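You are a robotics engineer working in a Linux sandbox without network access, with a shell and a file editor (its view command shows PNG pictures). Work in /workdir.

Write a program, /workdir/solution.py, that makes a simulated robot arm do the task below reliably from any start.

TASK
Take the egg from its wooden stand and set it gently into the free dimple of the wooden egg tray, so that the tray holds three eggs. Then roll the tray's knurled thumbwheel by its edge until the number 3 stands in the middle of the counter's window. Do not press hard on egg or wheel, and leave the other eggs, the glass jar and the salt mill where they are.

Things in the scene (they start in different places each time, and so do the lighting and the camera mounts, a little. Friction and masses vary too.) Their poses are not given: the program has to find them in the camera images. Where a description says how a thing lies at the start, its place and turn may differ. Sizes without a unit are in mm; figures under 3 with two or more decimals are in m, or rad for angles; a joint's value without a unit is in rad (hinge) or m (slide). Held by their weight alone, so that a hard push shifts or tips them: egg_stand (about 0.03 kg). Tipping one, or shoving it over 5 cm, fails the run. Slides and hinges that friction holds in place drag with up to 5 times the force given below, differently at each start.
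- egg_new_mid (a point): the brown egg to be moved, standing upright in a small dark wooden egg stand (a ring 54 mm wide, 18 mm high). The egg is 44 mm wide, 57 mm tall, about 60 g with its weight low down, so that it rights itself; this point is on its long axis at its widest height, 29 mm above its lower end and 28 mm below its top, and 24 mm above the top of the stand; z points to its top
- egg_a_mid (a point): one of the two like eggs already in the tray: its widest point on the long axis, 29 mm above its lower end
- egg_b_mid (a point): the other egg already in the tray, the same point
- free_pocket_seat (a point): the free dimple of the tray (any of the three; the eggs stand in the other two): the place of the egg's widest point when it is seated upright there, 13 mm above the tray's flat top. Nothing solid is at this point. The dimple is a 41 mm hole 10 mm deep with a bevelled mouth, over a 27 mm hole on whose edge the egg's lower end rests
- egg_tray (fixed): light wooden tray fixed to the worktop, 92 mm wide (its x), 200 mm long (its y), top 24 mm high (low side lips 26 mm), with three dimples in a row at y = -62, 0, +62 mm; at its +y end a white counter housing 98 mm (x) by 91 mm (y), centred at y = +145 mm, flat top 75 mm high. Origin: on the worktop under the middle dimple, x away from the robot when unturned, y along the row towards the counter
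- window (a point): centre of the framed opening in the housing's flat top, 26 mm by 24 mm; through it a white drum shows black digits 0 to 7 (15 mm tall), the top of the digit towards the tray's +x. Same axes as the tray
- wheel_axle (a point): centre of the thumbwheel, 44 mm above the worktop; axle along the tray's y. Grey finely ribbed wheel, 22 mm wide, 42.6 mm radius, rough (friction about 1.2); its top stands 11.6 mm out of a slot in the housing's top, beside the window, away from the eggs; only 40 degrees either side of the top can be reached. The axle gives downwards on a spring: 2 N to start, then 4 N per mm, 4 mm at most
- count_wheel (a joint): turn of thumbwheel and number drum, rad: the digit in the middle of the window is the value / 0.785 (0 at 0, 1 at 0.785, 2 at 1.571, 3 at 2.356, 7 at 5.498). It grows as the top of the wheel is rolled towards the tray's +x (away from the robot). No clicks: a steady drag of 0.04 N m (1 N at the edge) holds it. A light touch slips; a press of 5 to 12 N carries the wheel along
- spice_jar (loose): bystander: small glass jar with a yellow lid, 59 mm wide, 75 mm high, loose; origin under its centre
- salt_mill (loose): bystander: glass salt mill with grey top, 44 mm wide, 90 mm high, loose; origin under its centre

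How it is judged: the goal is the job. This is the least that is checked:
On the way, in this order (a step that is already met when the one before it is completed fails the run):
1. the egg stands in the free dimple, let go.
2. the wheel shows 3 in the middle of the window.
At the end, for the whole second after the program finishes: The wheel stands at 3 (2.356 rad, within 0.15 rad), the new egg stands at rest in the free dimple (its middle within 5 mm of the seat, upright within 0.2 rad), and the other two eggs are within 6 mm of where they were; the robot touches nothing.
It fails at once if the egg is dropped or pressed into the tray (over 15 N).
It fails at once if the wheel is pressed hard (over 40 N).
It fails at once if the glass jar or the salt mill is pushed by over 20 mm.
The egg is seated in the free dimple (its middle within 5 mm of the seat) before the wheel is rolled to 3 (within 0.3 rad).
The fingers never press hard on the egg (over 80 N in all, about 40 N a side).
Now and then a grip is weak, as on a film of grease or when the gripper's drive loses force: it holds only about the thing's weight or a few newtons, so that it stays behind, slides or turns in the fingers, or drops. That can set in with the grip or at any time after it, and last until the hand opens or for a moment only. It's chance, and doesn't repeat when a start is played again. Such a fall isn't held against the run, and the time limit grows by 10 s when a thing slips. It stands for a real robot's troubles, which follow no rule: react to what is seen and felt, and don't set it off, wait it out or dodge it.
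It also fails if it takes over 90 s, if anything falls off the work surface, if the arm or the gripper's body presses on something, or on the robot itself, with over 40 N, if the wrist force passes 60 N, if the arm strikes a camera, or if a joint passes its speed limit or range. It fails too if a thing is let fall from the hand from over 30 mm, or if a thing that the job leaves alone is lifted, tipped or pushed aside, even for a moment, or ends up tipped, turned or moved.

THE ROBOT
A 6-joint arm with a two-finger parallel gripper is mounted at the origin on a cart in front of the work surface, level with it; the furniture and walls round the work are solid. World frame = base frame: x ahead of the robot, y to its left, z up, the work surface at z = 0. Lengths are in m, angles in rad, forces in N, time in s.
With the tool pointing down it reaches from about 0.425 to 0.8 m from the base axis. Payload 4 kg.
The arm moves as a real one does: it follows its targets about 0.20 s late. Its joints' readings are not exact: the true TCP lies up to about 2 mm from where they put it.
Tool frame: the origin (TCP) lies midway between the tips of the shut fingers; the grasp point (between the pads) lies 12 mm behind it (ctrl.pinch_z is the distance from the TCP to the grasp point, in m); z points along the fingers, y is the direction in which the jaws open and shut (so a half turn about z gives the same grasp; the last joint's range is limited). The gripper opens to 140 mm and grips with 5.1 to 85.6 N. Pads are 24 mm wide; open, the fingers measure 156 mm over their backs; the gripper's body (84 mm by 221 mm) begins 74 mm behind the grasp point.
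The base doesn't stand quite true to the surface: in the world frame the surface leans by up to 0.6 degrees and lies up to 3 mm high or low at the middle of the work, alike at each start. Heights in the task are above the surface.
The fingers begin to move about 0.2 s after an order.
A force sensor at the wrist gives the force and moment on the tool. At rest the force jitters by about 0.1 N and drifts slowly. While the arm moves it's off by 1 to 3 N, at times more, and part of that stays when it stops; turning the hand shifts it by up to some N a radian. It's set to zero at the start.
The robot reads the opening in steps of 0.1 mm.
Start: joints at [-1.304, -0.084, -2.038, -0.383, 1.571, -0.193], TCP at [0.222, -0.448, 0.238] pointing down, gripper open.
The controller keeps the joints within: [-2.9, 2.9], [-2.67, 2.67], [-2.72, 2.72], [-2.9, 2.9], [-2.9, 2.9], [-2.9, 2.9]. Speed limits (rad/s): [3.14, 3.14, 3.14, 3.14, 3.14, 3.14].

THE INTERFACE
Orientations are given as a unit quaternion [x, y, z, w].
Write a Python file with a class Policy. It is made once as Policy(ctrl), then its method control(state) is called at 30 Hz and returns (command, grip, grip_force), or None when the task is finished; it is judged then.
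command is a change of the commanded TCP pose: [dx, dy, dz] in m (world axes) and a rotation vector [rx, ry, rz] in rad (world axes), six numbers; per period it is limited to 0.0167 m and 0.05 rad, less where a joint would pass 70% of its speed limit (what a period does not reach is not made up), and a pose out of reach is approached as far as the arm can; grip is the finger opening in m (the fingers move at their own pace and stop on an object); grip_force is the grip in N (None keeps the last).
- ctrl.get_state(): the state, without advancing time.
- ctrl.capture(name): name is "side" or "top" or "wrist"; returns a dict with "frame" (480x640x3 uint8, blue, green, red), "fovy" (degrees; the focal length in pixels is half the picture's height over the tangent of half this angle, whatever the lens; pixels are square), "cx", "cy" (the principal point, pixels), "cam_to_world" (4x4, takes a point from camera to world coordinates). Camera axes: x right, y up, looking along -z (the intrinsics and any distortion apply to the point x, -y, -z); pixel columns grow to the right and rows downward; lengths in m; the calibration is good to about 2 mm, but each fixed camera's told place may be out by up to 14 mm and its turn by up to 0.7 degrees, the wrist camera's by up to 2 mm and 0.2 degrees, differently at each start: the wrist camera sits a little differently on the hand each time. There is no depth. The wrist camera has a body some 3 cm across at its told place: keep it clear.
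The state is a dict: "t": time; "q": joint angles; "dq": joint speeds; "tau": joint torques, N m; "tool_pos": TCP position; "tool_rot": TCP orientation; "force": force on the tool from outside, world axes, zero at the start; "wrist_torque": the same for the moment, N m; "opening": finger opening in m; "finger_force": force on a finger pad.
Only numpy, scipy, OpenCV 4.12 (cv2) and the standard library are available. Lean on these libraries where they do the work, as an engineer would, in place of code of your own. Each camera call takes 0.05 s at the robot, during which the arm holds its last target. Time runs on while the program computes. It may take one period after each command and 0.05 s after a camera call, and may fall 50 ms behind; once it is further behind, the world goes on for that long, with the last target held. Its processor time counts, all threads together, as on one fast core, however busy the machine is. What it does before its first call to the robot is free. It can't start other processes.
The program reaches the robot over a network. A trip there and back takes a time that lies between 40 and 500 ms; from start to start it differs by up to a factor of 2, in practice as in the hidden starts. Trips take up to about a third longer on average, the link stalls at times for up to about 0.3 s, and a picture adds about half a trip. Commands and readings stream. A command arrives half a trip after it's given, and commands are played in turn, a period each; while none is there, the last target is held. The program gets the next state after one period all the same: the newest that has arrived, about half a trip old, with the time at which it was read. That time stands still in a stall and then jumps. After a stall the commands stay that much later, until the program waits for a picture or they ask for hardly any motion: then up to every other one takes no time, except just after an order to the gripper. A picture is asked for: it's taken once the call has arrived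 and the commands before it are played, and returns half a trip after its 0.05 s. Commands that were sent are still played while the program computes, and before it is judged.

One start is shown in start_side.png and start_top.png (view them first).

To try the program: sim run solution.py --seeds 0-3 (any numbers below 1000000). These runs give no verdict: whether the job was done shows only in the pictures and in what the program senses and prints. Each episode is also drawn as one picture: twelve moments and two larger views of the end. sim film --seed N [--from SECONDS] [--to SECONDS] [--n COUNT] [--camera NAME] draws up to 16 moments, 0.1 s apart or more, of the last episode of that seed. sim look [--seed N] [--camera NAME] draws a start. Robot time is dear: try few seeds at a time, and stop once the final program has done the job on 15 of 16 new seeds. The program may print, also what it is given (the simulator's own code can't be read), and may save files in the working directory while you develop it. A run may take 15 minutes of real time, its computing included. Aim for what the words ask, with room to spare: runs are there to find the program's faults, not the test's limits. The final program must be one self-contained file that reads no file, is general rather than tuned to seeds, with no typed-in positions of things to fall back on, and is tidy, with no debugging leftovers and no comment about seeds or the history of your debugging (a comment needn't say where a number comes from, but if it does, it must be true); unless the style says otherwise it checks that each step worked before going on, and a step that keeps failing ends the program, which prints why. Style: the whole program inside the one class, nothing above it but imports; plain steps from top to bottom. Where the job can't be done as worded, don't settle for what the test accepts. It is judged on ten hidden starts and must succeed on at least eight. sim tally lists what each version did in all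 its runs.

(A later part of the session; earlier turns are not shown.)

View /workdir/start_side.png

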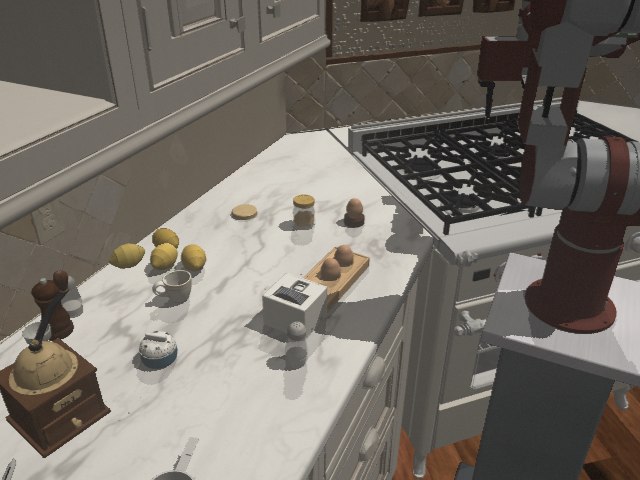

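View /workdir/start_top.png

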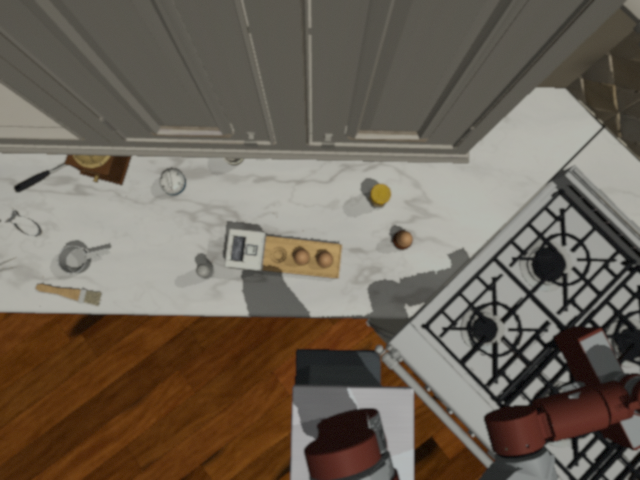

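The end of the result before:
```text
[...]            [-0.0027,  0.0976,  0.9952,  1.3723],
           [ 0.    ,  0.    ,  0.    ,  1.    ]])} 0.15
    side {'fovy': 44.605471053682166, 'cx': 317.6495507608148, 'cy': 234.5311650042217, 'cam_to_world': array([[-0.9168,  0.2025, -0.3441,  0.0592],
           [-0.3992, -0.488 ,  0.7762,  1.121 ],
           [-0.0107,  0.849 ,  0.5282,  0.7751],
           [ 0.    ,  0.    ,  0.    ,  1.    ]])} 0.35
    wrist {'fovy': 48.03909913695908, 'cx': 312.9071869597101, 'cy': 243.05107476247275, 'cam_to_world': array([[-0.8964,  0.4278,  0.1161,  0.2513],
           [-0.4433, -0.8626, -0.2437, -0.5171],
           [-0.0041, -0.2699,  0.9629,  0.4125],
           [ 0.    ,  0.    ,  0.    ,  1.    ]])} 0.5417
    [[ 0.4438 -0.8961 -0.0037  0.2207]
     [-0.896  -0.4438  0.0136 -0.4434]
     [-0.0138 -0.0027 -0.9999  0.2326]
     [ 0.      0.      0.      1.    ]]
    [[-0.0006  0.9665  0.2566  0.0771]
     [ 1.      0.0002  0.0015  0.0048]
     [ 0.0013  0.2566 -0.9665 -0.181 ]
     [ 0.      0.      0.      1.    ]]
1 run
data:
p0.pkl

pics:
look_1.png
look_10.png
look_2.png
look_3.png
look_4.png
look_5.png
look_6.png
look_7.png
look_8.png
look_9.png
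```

```bash
cd /workdir; cat > dev/a.py <<'E'
import pickle,numpy as np,cv2
d=pickle.load(open('data/p0.pkl','rb'))
def ray(c,u,v):
    f=240/np.tan(np.radians(c['fovy'])/2);T=c['cam_to_world']
    r=T[:3,:3]@[(u-c['cx'])/f,-(v-c['cy'])/f,-1];return T[:3,3],r/np.linalg.norm(r)
def tri(a,b):
    o,r=ray(d['top'],*a);p,s=ray(d['side'],*b)
    t=np.linalg.lstsq(np.c_[r,-s],p-o,rcond=None)[0];return o+t[0]*r,p+t[1]*s
print('cab',tri((465,155),(314,42)));print('egg',tri((429,232),(351,189)));print('jar',tri((368,186),(286,199)))
o,r=ray(d['top'],300,318);print('edge',o-r*o[2]/r[2])
rows=[]
for f in ['start_top.png']+[f'pics/look_{i}.png' for i in range(5,11)]:
    im=cv2.imread(f);h=cv2.cvtColor(im,cv2.COLOR_BGR2HSV)
    m=cv2.inRange(h,(0,70,20),(35,255,255))
    n,l,s,c=cv2.connectedComponentsWithStats(m)
    print(f)
    for i in range(1,n):
        if s[i,4]>60 and 150<c[i,0]<520 and c[i,1]<330: print('  ',c[i].round(),s[i,2:],np.median(h[l==i],0))
    rows.append(cv2.resize(np.hstack([im[160:320,190:500],cv2.cvtColor(m,8)[160:320,190:500]]),None,fx=1.5,fy=1.5))
rows.append(cv2.resize(np.hstack([d['top']['frame'][160:320,190:500]]*2),None,fx=1.5,fy=1.5))
cv2.imwrite('m1.png',np.hstack([np.vstack(rows[:4]),np.vstack(rows[4:])]))
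E
python3 dev/a.py
```

View /workdir/m1.png

```text
cab (array([ 0.63451225, -0.16571507,  0.43258693]), array([ 0.63299547, -0.16632998,  0.43235705]))
egg (array([ 0.53529051, -0.17132363,  0.06045838]), array([ 0.53426806, -0.1716744 ,  0.06041312]))
jar (array([ 0.65257301, -0.0168223 ,  0.08415379]), array([ 0.64895563, -0.01832027,  0.08353656]))
edge [0.32135645 0.16376308 0.        ]
start_top.png
   [380. 194.] [ 22  22 388] [ 23. 179. 154.]
   [402. 239.] [ 20  18 275] [ 15. 123. 102.]
   [302. 257.] [  79   42 2662] [ 19. 115. 155.]
pics/look_5.png
   [367. 187.] [ 22  23 389] [ 23. 180. 154.]
   [429. 232.] [ 20  18 281] [ 15. 125.  93.]
   [296. 265.] [  84   55 2721] [ 19. 123. 153.]
pics/look_6.png
   [373. 188.] [ 22  22 374] [ 23. 176. 155.]
   [441. 219.] [ 19  18 280] [ 15.  117.5 115. ]
   [302. 261.] [  79   39 2581] [ 19. 115. 160.]
pics/look_7.png
   [387. 196.] [ 21  22 368] [ 23. 171. 158.]
   [456. 234.] [ 19  18 274] [ 14.  114.   98.5]
   [317. 258.] [  82   58 2519] [ 19. 104. 159.]
pics/look_8.png
   [370. 208.] [ 21  22 373] [ 28. 158. 170.]
   [467. 231.] [ 21  19 297] [ 15. 116. 113.]
   [317. 270.] [  83   49 2609] [ 24.  90. 168.]
pics/look_9.png
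   [371. 200.] [ 21  22 362] [ 28. 161. 167.]
   [307. 265.] [  78   40 2483] [ 24.  91. 165.]
   [402. 268.] [ 19  18 256] [ 15.  119.  116.5]
pics/look_10.png
   [423. 195.] [ 22  22 369] [ 28. 134. 151.]
   [367. 234.] [  75   34 2053] [ 20.  86. 149.]
   [435. 235.] [ 18  17 220] [ 14.  86. 113.]
```

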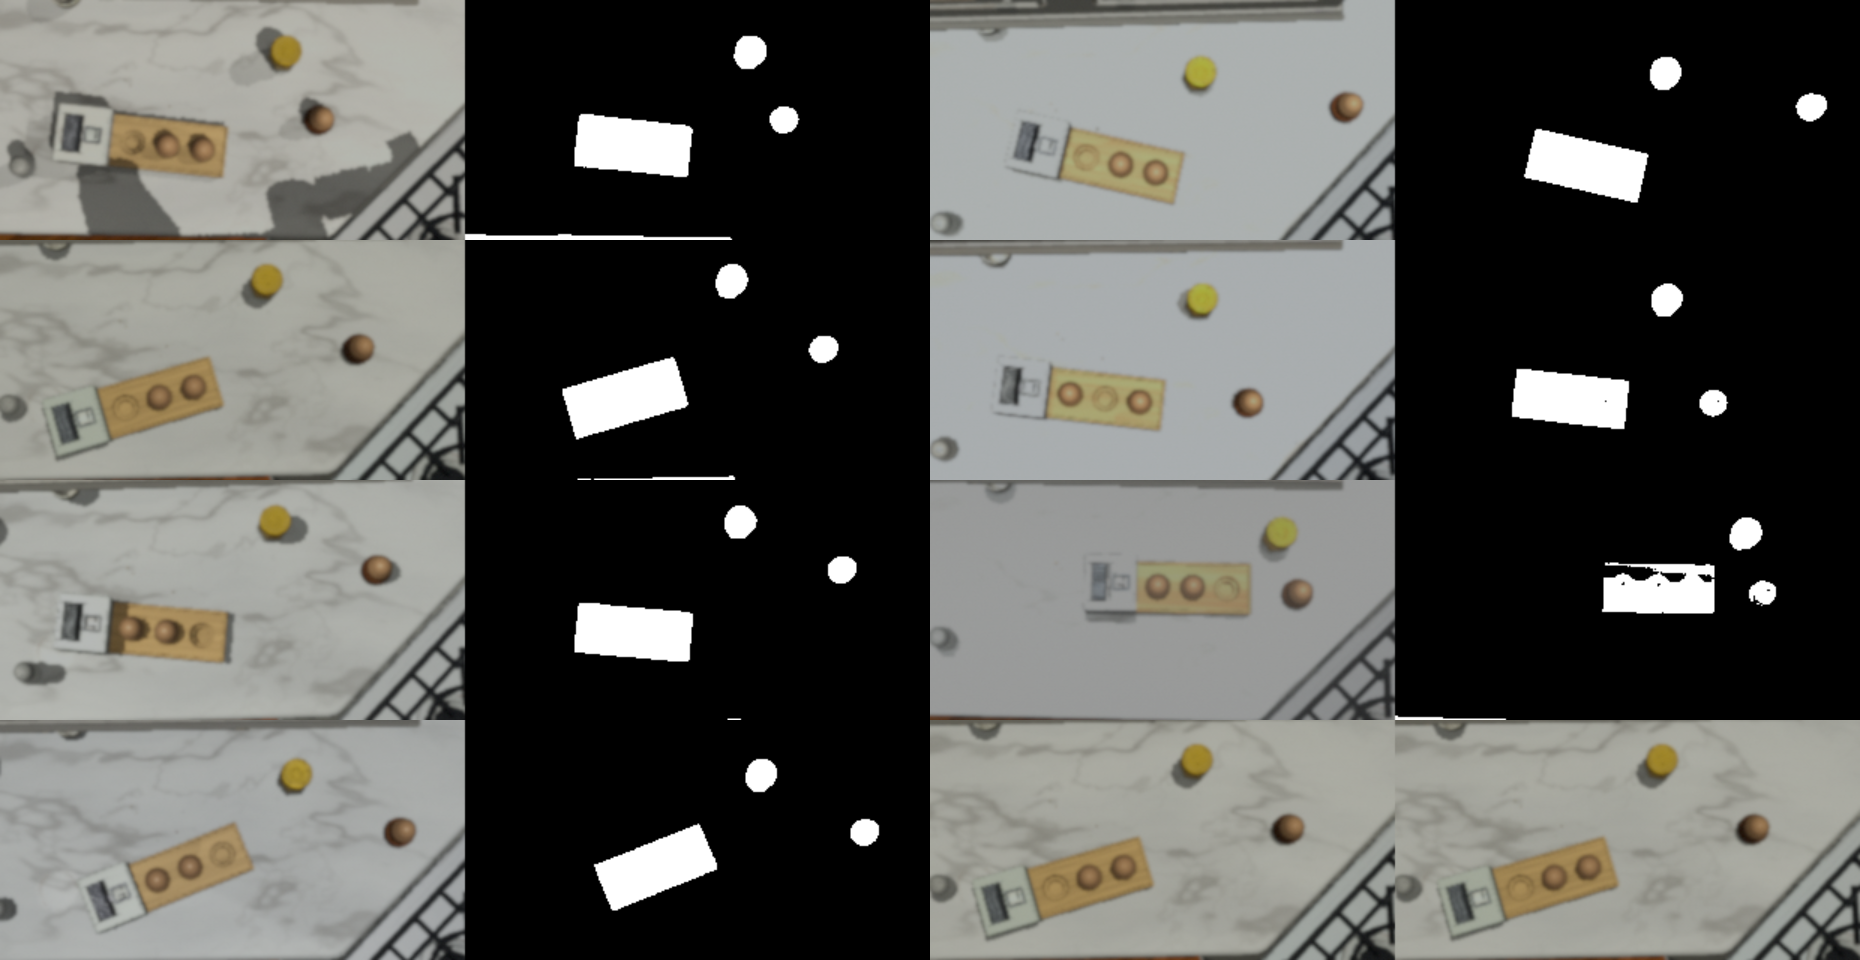

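```bash
cd /workdir; cat > dev/probe1.py <<'E'
import numpy as np, pickle, cv2
from scipy.spatial.transform import Rotation as R
class Policy:
    def __init__(s,c):
        s.c=c; s.g=s.run(); s.d=[]
    def control(s,st):
        s.st=st; return next(s.g,None)
    def cap(s,n,tag):
        c=s.c.capture(n); c['tag']=tag; c['st']=s.c.get_state(); s.d.append(c)
        print(tag,round(c['st']['t'],2),'err',(c['st']['tool_pos']-s.p)*1000,(R.from_quat(c['st']['tool_rot'])*s.r.inv()).as_rotvec(),c['st']['force'],c['st']['q'],c['st']['opening']); return c
    def bp(s,c,uv,z):
        f=240/np.tan(np.radians(c['fovy'])/2);T=c['cam_to_world'];uv=np.array(uv,float).reshape(-1,2)
        r=np.c_[(uv[:,0]-c['cx'])/f,-(uv[:,1]-c['cy'])/f,-np.ones(len(uv))]@T[:3,:3].T
        return T[:3,3]+r*((z-T[2,3])/r[:,2:])
    def move(s,p,yaw,v=0.25):
        r=R.from_euler('xz',[np.pi,yaw]); dp=np.array(p)-s.p; dr=(r*s.r.inv()).as_rotvec()
        n=int(30*max(np.linalg.norm(dp)/v*1.57,np.linalg.norm(dr)*1.57,0.5))
        for w in np.diff((1-np.cos(np.linspace(0,np.pi,n+1)))/2): yield np.r_[dp,dr]*w,s.grip,10
        s.p=np.array(p);s.r=r
        for i in range(24): yield np.zeros(6),s.grip,10
    def run(s):
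        np.set_printoptions(precision=4,suppress=True,linewidth=200)
        s.p=s.st['tool_pos'].copy(); s.r=R.from_quat(s.st['tool_rot']); s.grip=0.14
        c=s.cap('top','top'); s.cap('side','side')
        h=cv2.cvtColor(c['frame'],cv2.COLOR_BGR2HSV);m=cv2.inRange(h,(0,50,20),(35,255,255))
        n,l,st,ce=cv2.connectedComponentsWithStats(m)
        for i in range(1,n):
            if st[i,4]<150: continue
            P=s.bp(c,np.argwhere(l==i)[:,::-1],0.026)[:,:2]
            (x,y),(a,b),an=cv2.minAreaRect(P.astype(np.float32))
            if x<.35 or abs(y)>.45: continue
            if .18<max(a,b)<.23 and .08<min(a,b)<.12: tray=np.array([x,y,0]); ty=(np.radians(an if a<b else an+90)+np.pi/2)%np.pi-np.pi/2
            elif .035<min(a,b) and max(a,b)<.07 and np.median(h[l==i][:,0])<19: egg=np.array([x,y,0])
        print(tray,ty,egg); yaw=ty-np.pi/2; T=lambda *p: tray+R.from_euler('z',ty).apply(p)
        yield from s.move(egg+[0,0,.15],yaw); s.cap('wrist','egg15')
        s.grip=.075
        yield from s.move(egg+[0,0,.09],yaw); s.cap('wrist','egg9')
        s.grip=.14
        yield from s.move(T(0,0.03,.19),yaw); s.cap('wrist','tray19');s.cap('side','side2')
        yield from s.move(T(0,0.06,.12),yaw); s.cap('wrist','tray12')
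        yield from s.move(T(0,-0.02,.10),yaw); s.cap('wrist','tray10')
        yield from s.move(T(0,0.17,.17),yaw); s.cap('wrist','wheel17')
        yield from s.move(T(0,0.17,.12),yaw); s.cap('wrist','wheel12')
        s.grip=0
        yield from s.move(T(0,0.165,.12),yaw)
        yield from s.move(T(0,0.165,.10),yaw); s.cap('wrist','wheel10');s.cap('side','side3');s.cap('top','top3')
        pickle.dump(s.d,open('/workdir/data/p1_%d.pkl'%(tray[1]*1e4),'wb'))
E
sim run dev/probe1.py --seeds 2,6; ls data
cat > dev/mont.py <<'E'
import pickle,sys,cv2,numpy as np
d=pickle.load(open(sys.argv[1],'rb'))
if len(sys.argv)>2: d=eval('d['+sys.argv[2]+']')
I=[cv2.putText(c['frame'].copy(),str(c['tag']),(5,20),0,.7,(0,255,0),2) for c in d]
while len(I)%3: I.append(I[0]*0)
cv2.imwrite('m1.png',np.vstack([np.hstack(I[i:i+3]) for i in range(0,len(I),3)]))
E
```

```text
seed 2: ran (21.37 s)
  peaks (forces smoothed over 0.04 s; joint_speed as a share of its limit): {'wrist_N': 1.91, 'joint_speed': 0.25}
  printed:
    top 0.17 err [-0.0288 -0.0187  0.0044] [-0.      0.     -0.0001] [-0.1446  0.0551 -0.0098] [-1.3035 -0.0838 -2.0472 -0.3786  1.5708 -0.1925] 0.140481
    side 0.4 err [-0.0114  0.0078 -0.0248] [ 0.0001  0.     -0.    ] [ 0.0541 -0.0933 -0.0563] [-1.3034 -0.0838 -2.0472 -0.3786  1.5709 -0.1925] 0.140481
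    [0.4998 0.1548 0.    ] -0.12099180253809827 [ 0.6005 -0.2246  0.    ]
    egg15 4.23 err [ 1.182  -4.6616  5.8712] [-0.0134  0.0044 -0.0001] [-0.7325 -0.7816  0.2598] [-0.5074  0.4759 -1.6553 -0.5631  1.557   1.1845] 0.139997
    egg9 5.79 err [ 1.2595 -4.6266  5.9693] [-0.0135  0.0043 -0.    ] [-0.6282 -0.5465  0.0077] [-0.5073  0.5907 -1.7067 -0.7295  1.557   1.1845] 0.07502
    tray19 9.53 err [ 1.2016 -4.6611  5.8589] [-0.0134  0.0044 -0.0001] [-0.4237 -0.8065  0.0659] [ 0.1691  0.1021 -1.9968 -0.5215  1.5584  1.861 ] 0.139997
    side2 9.78 err [ 1.2    -4.6491  5.8619] [-0.0134  0.0044 -0.0001] [-0.4117 -0.7756 -0.0479] [ 0.1691  0.1021 -1.9968 -0.5215  1.5583  1.861 ] 0.139997
    tray12 11.32 err [ 1.2516 -4.5937  5.9821] [-0.0131  0.0042 -0.0001] [-0.552  -0.6322  0.1751] [ 0.2222  0.2904 -2.0418 -0.7544  1.5589  1.9141] 0.139997
    tray10 12.86 err [ 1.2174 -4.5672  5.8999] [-0.0134  0.0043  0.0001] [-0.5214 -0.5953  0.0059] [ 0.0757  0.2558 -2.1858 -0.8654  1.5578  1.7675] 0.139997
    wheel17 15.18 err [ 1.1802 -4.6632  5.8479] [-0.0133  0.0045 -0.0001] [-0.653  -0.4146 -0.1802] [ 0.3962  0.3562 -1.7472 -0.5234  1.5602  2.0882] 0.139997
    wheel12 16.73 err [ 1.2203 -4.5917  5.9429] [-0.0133  0.0043 -0.    ] [-0.5833 -0.7131 -0.0174] [ 0.3963  0.4487 -1.805  -0.6738  1.5602  2.0882] 0.139997
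    wheel10 19.56 err [ 1.2225 -4.6291  5.905 ] [-0.0133  0.0043 -0.0001] [-0.5338 -0.443  -0.0922] [ 0.389   0.4839 -1.8335 -0.7375  1.5601  2.081 ] 0.000484
    side3 19.78 err [ 1.2016 -4.6288  5.8749] [-0.0134  0.0044 -0.0001] [-0.659  -0.4804  0.0243] [ 0.3891  0.4839 -1.8335 -0.7375  1.5601  2.081 ] 0.000484
    top3 20.02 err [ 1.1991 -4.6256  5.876 ] [-0.0133  0.0044 -0.0001] [-0.6762 -0.4394 -0.031 ] [ 0.3891  0.4839 -1.8335 -0.7375  1.5601  2.081 ] 0.000484
seed 6: ran (19.52 s)
  peaks (forces smoothed over 0.04 s; joint_speed as a share of its limit): {'wrist_N': 1.94, 'joint_speed': 0.24}
  printed:
    top 0.15 err [-0.0046  0.005  -0.015 ] [0. 0. 0.] [-0.0233 -0.0573 -0.0162] [-1.3034 -0.0838 -2.0472 -0.3786  1.5708 -0.1925] 0.140481
    side 0.35 err [-0.0055 -0.0012 -0.0071] [0. 0. 0.] [ 0.013  -0.0244 -0.0217] [-1.3034 -0.0838 -2.0472 -0.3786  1.5708 -0.1925] 0.140481
    [ 0.5664 -0.0318  0.    ] 0.008180516704626495 [ 0.5611 -0.2176  0.    ]
    egg15 3.97 err [ 1.1923 -4.6567  5.8639] [-0.0138  0.0026 -0.0001] [ 1.0022 -0.8565 -0.114 ] [-0.5294  0.3692 -1.8169 -0.62    1.5575  1.0332] 0.139997
    egg9 5.47 err [ 1.2746 -4.6361  5.9657] [-0.0139  0.0025 -0.    ] [ 1.1136 -0.7993  0.023 ] [-0.5294  0.4973 -1.8696 -0.801   1.5575  1.0332] 0.07502
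    tray19 7.95 err [ 1.1888 -4.7019  5.8288] [-0.014   0.0027 -0.0001] [ 1.0454 -0.9895  0.1541] [-0.1742  0.1946 -1.8938 -0.5173  1.5566  1.3885] 0.139997
    side2 8.15 err [ 1.1937 -4.6731  5.8414] [-0.0139  0.0027 -0.0001] [ 1.0251 -0.8611  0.0965] [-0.1742  0.1945 -1.8938 -0.5173  1.5566  1.3885] 0.139997
    tray12 9.67 err [ 1.2832 -4.6754  5.984 ] [-0.0139  0.0024 -0.0001] [ 1.3024 -1.2175 -0.0529] [-0.1213  0.3359 -1.9831 -0.7476  1.5568  1.4415] 0.139997
    tray10 11.18 err [ 1.2085 -4.5235  5.8637] [-0.0138  0.0026  0.0001] [ 0.989  -1.0275  0.0816] [-0.2608  0.392  -1.991  -0.8132  1.5568  1.3017] 0.139997
    wheel17 13.45 err [ 1.2051 -4.6845  5.8301] [-0.0137  0.0027 -0.0002] [ 1.1336 -1.0011 -0.2696] [ 0.0726  0.2716 -1.8676 -0.5647  1.5573  1.6354] 0.139997
    wheel12 14.96 err [ 1.2445 -4.5597  5.9482] [-0.0137  0.0025  0.    ] [ 0.8498 -0.8717  0.1221] [ 0.0728  0.3726 -1.9266 -0.7249  1.5573  1.6354] 0.139997
    wheel10 17.77 err [ 1.2323 -4.6286  5.9012] [-0.0138  0.0025 -0.0001] [ 1.0907 -0.6209  0.025 ] [ 0.064   0.4167 -1.9474 -0.7899  1.5571  1.6267] 0.000484
    side3 17.96 err [ 1.2187 -4.6497  5.8627] [-0.0139  0.0026 -0.0001] [ 0.9531 -0.7844 -0.0692] [ 0.064   0.4168 -1.9474 -0.7899  1.5571  1.6267] 0.000484
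    top3 18.18 err [ 1.2247 -4.6451  5.8755] [-0.0139  0.0026 -0.0001] [ 1.0781 -0.7297 -0.0892] [ 0.064   0.4168 -1.9474 -0.7899  1.5571  1.6267] 0.000484
seed 2 drawn, picture: /workdir/pics/film_3_2.png
seed 6 drawn, picture: /workdir/pics/film_3_6.png
2 run
p0.pkl
p1_-317.pkl
p1_1547.pkl
```

```bash
cd /workdir; python3 dev/mont.py data/p1_-317.pkl 2:11; mv m1.png m2.png; python3 dev/mont.py data/p1_1547.pkl 2:11
```

View /workdir/m1.png

View /workdir/m2.png

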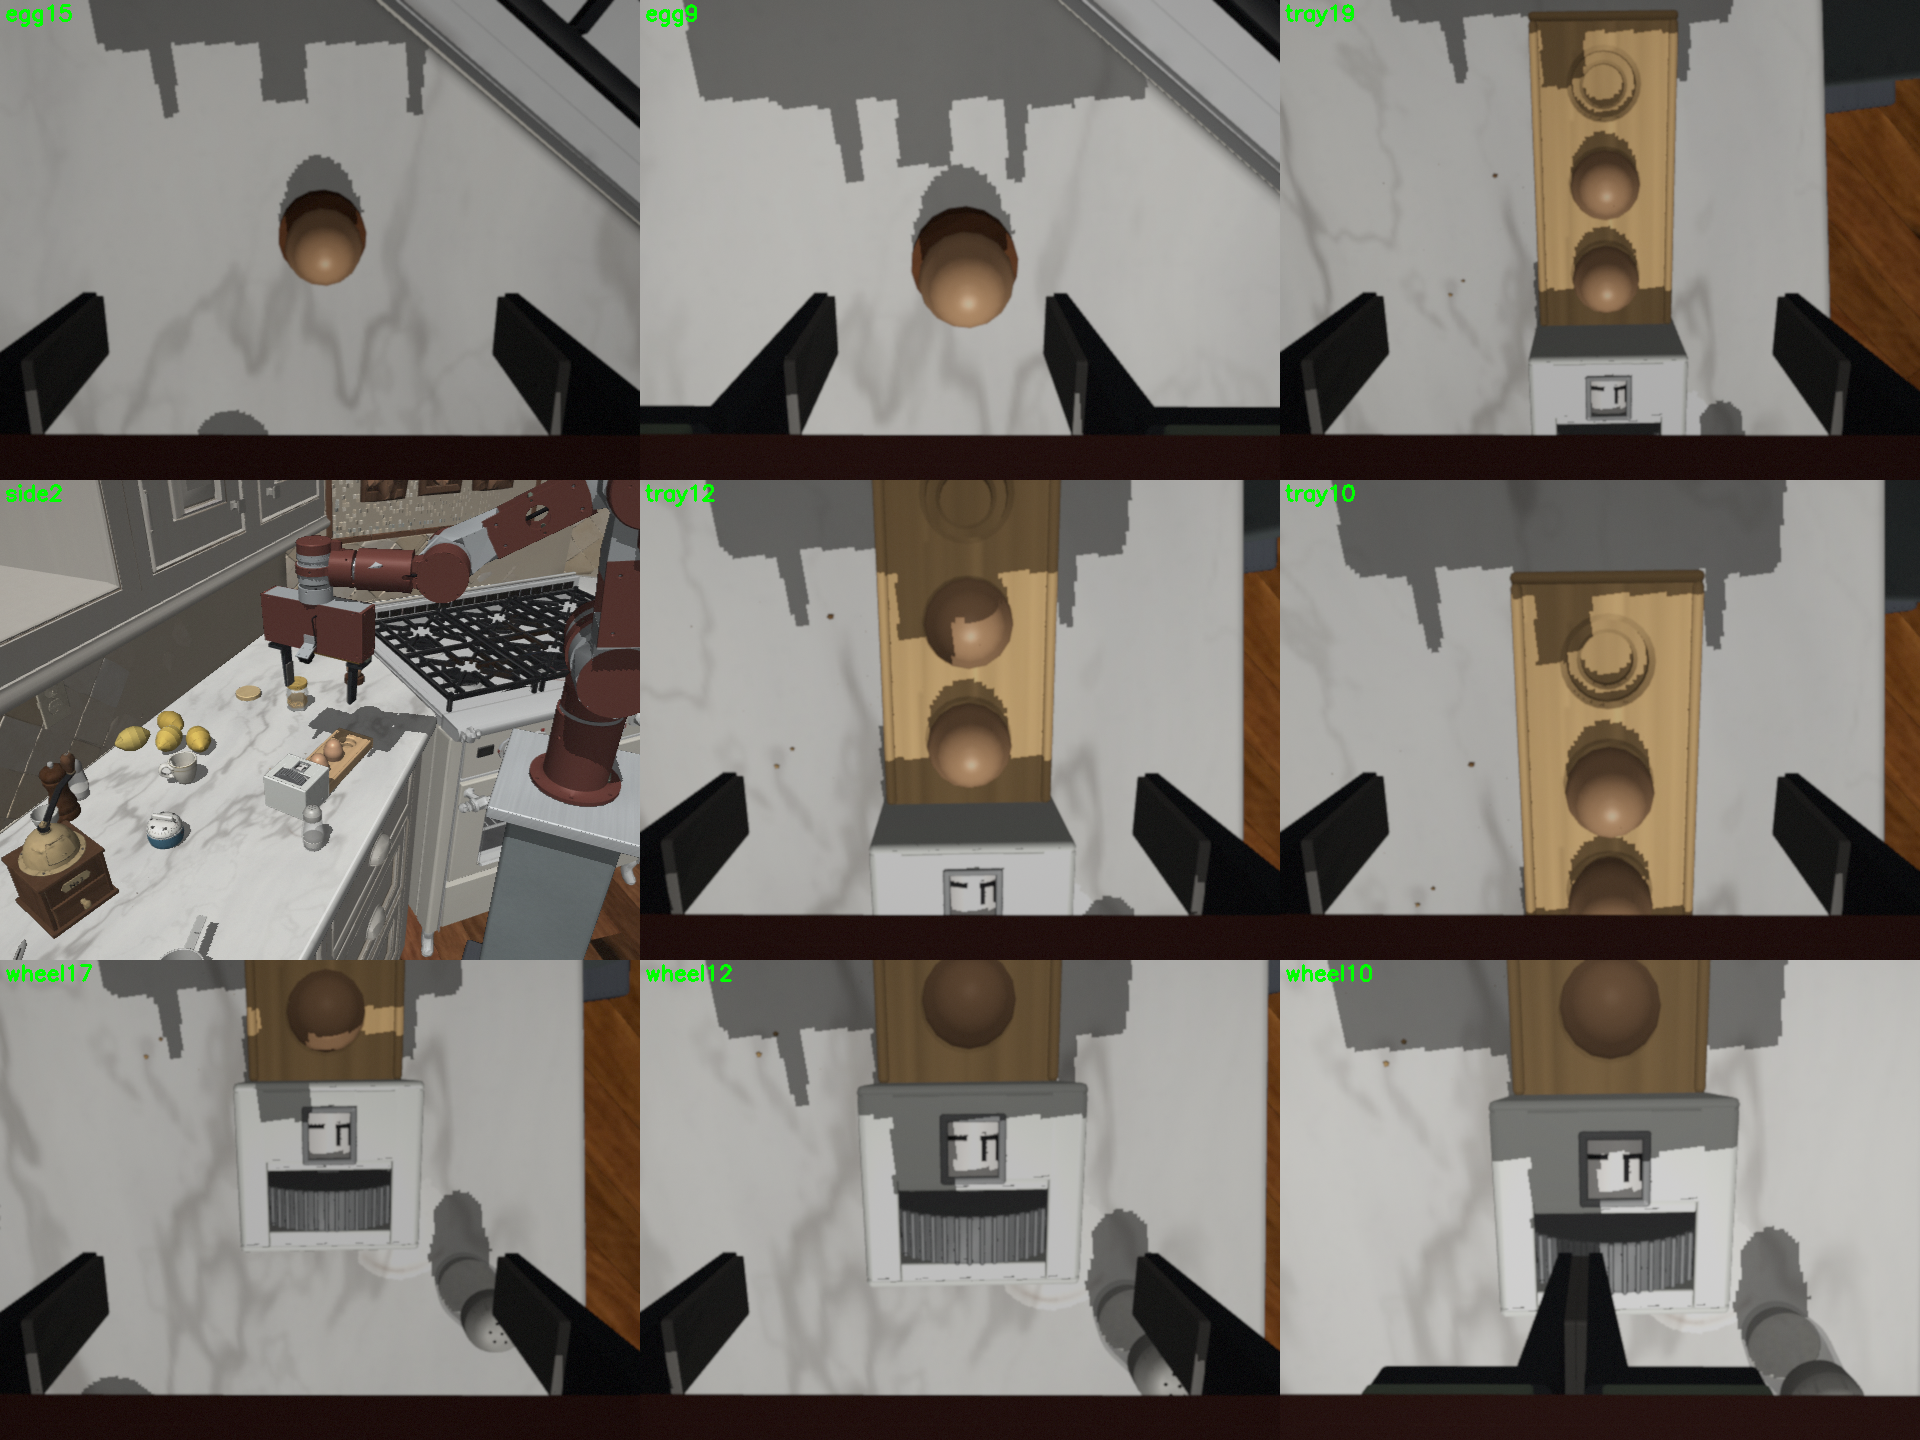

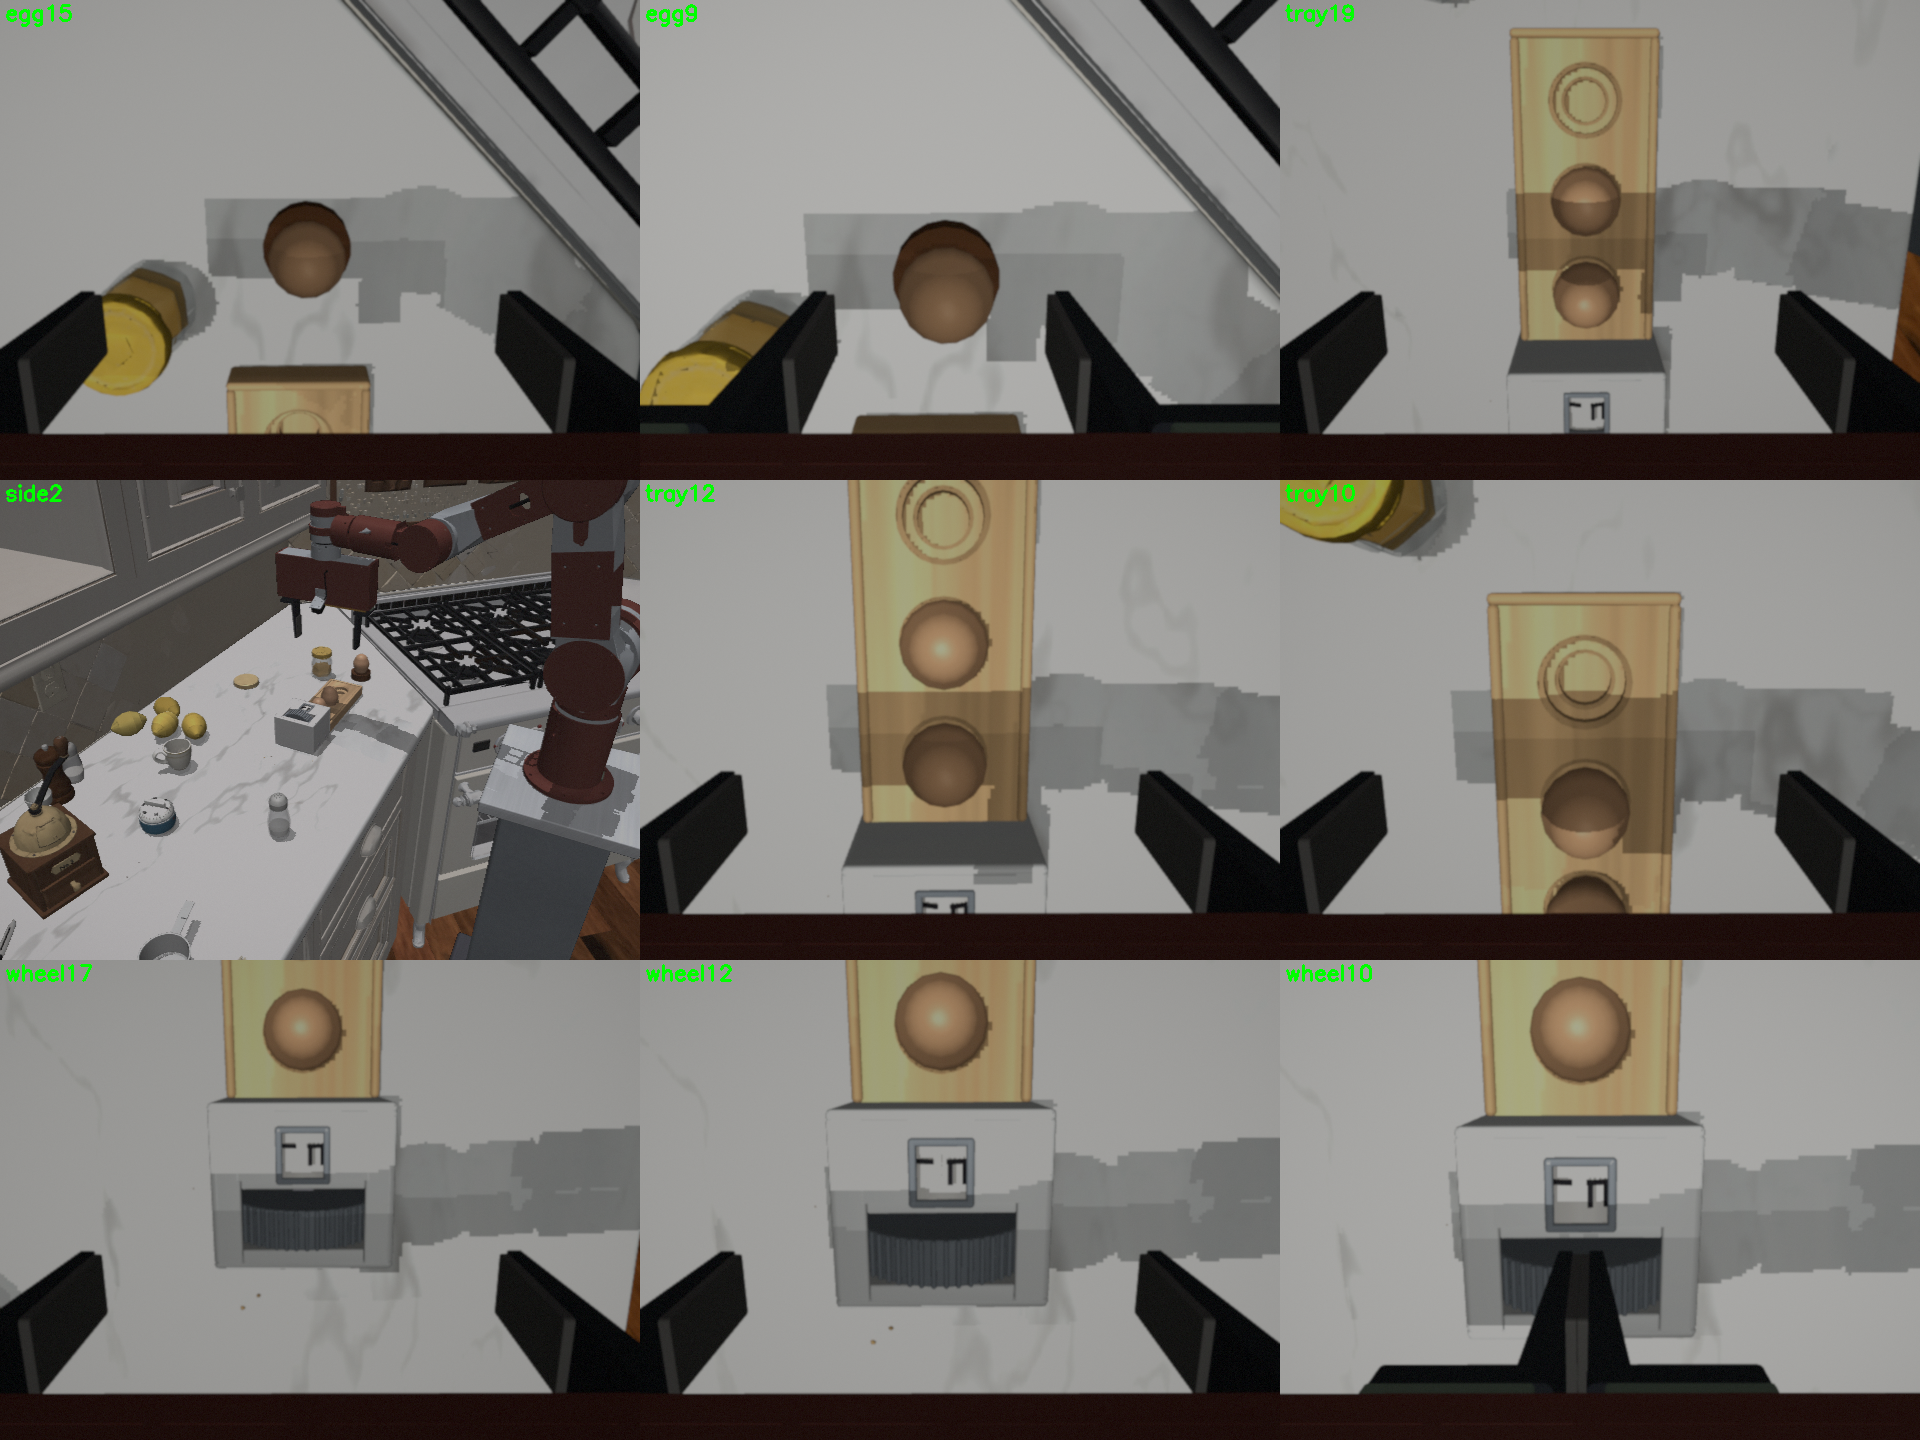

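```bash
cd /workdir; cat > dev/g.py <<'E'
import pickle,numpy as np,cv2
from scipy.spatial.transform import Rotation as R
from scipy.optimize import least_squares
np.set_printoptions(precision=4,suppress=True,linewidth=200)
def bp(c,uv,z):
    f=240/np.tan(np.radians(c['fovy'])/2);T=c['cam_to_world'];uv=np.array(uv,float).reshape(-1,2)
    r=np.c_[(uv[:,0]-c['cx'])/f,-(uv[:,1]-c['cy'])/f,-np.ones(len(uv))]@T[:3,:3].T
    return T[:3,3]+r*((z-T[2,3])/r[:,2:])
def pr(c,P):
    f=240/np.tan(np.radians(c['fovy'])/2);T=c['cam_to_world'];q=(P-T[:3,3])@T[:3,:3]
    return np.stack([c['cx']-f*q[...,0]/q[...,2],c['cy']+f*q[...,1]/q[...,2]],-1)
def samp(c,P): return cv2.remap(c['frame'],pr(c,P).astype(np.float32),None,cv2.INTER_CUBIC)
def W(t,P): return np.asarray(P)@R.from_euler('z',t[3]).as_matrix().T+t[:3]
E
cat > dev/b.py <<'E'
from g import *
rows=[]
for fn,t0 in [('data/p1_1547.pkl',[.4998,.1548,0,-.121]),('data/p1_-317.pkl',[.5664,-.0318,0,.008])]:
    d={c['tag']:c for c in pickle.load(open(fn,'rb'))}
    for tag in ['tray10','tray19']:
        c=d[tag];h=cv2.cvtColor(c['frame'],cv2.COLOR_BGR2HSV);m=cv2.inRange(h,(7,55,30),(35,255,255))
        cs=cv2.findContours(m,0,1)[0];u=pr(c,np.array(t0[:3])+[0,0,.024])
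        k=[k for k in cs if cv2.pointPolygonTest(k,tuple(u),False)>0][0][:,0]
        P=bp(c,k,.025);print(cv2.minAreaRect(P[:,:2].astype('f4')*1000))
        k=k[k[:,1]<k[:,1].max()-15]
        def res(t):
            q=(bp(c,k,.025+t[2])-t[:3])@R.from_euler('z',t[3]).as_matrix()
            return np.maximum(abs(q[:,0])-.046,-q[:,1]-.1)*1000
        r=least_squares(res,t0,loss='soft_l1',f_scale=.5);print(tag,r.x,np.std(r.fun))
        r=least_squares(lambda t:res(t*[1,1,0,1]),t0,loss='soft_l1',f_scale=.5);t=r.x*[1,1,0,1];print(t)
    c=d['wheel10'];st=c['st'];print('tcp px',pr(c,st['tool_pos']),c['fovy'],c['cx'],c['cy'])
    T=np.eye(4);T[:3,:3]=R.from_quat(st['tool_rot']).as_matrix();T[:3,3]=st['tool_pos'];print(np.linalg.inv(T)@c['cam_to_world'])
    row=[]
    for tag in ['tray19','wheel17','wheel10']:
        X,Y=np.mgrid[.06:-.06:-.0002,.21:.09:-.0002]
        im=samp(d[tag],W(t,np.dstack([X,Y,X*0+.075])))
        for i in range(0,600,50):
            cv2.line(im,(i,0),(i,15),(0,0,255));cv2.putText(im,str(210-i//5),(i,28),0,.4,(0,0,255));cv2.line(im,(0,i),(15,i),(0,0,255))
            for j in range(0,600,50): im[i:i+2,j:j+2]=(0,0,255)
        row.append(im)
    rows.append(np.hstack(row))
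cv2.imwrite('m1.png',np.vstack(rows))
E
python3 dev/b.py
```

View /workdir/m1.png

```text
((488.1153869628906, 142.40126037597656), (186.52452087402344, 92.86575317382812), 83.70655059814453)
tray10 [ 0.4885  0.1494 -0.0019 -0.1094] 0.21975856331018986
[ 0.4886  0.1494 -0.     -0.1099]
((489.3401184082031, 152.06137084960938), (205.87664794921875, 92.31172180175781), 83.61759185791016)
tray19 [ 0.4888  0.1489 -0.0034 -0.1107] 0.2460423503005116
[ 0.489   0.1495  0.     -0.111 ]
tcp px [300.6043 320.7073] 48.03909913695908 312.9071869597101 243.05107476247275
[[-0.0006  0.9665  0.2566  0.0771]
 [ 1.      0.0002  0.0015  0.0047]
 [ 0.0014  0.2566 -0.9665 -0.181 ]
 [ 0.      0.      0.      1.    ]]
((566.8720703125, -41.06421661376953), (93.95793151855469, 174.90480041503906), 0.4505799412727356)
tray10 [ 0.5672 -0.0285  0.0003  0.0092] 0.16556305152745013
[ 0.5672 -0.0285  0.      0.0092]
((567.6204833984375, -25.411376953125), (93.16411590576172, 206.8240966796875), 0.43319976329803467)
tray19 [ 0.5679 -0.029  -0.0014  0.0098] 0.20123069528470264
[ 0.5678 -0.0288  0.      0.0097]
tcp px [300.6383 320.7918] 48.03909913695908 312.9071869597101 243.05107476247275
[[-0.0006  0.9665  0.2565  0.0771]
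 [ 1.      0.0002  0.0015  0.0047]
 [ 0.0014  0.2565 -0.9665 -0.181 ]
 [ 0.      0.      0.      1.    ]]
```

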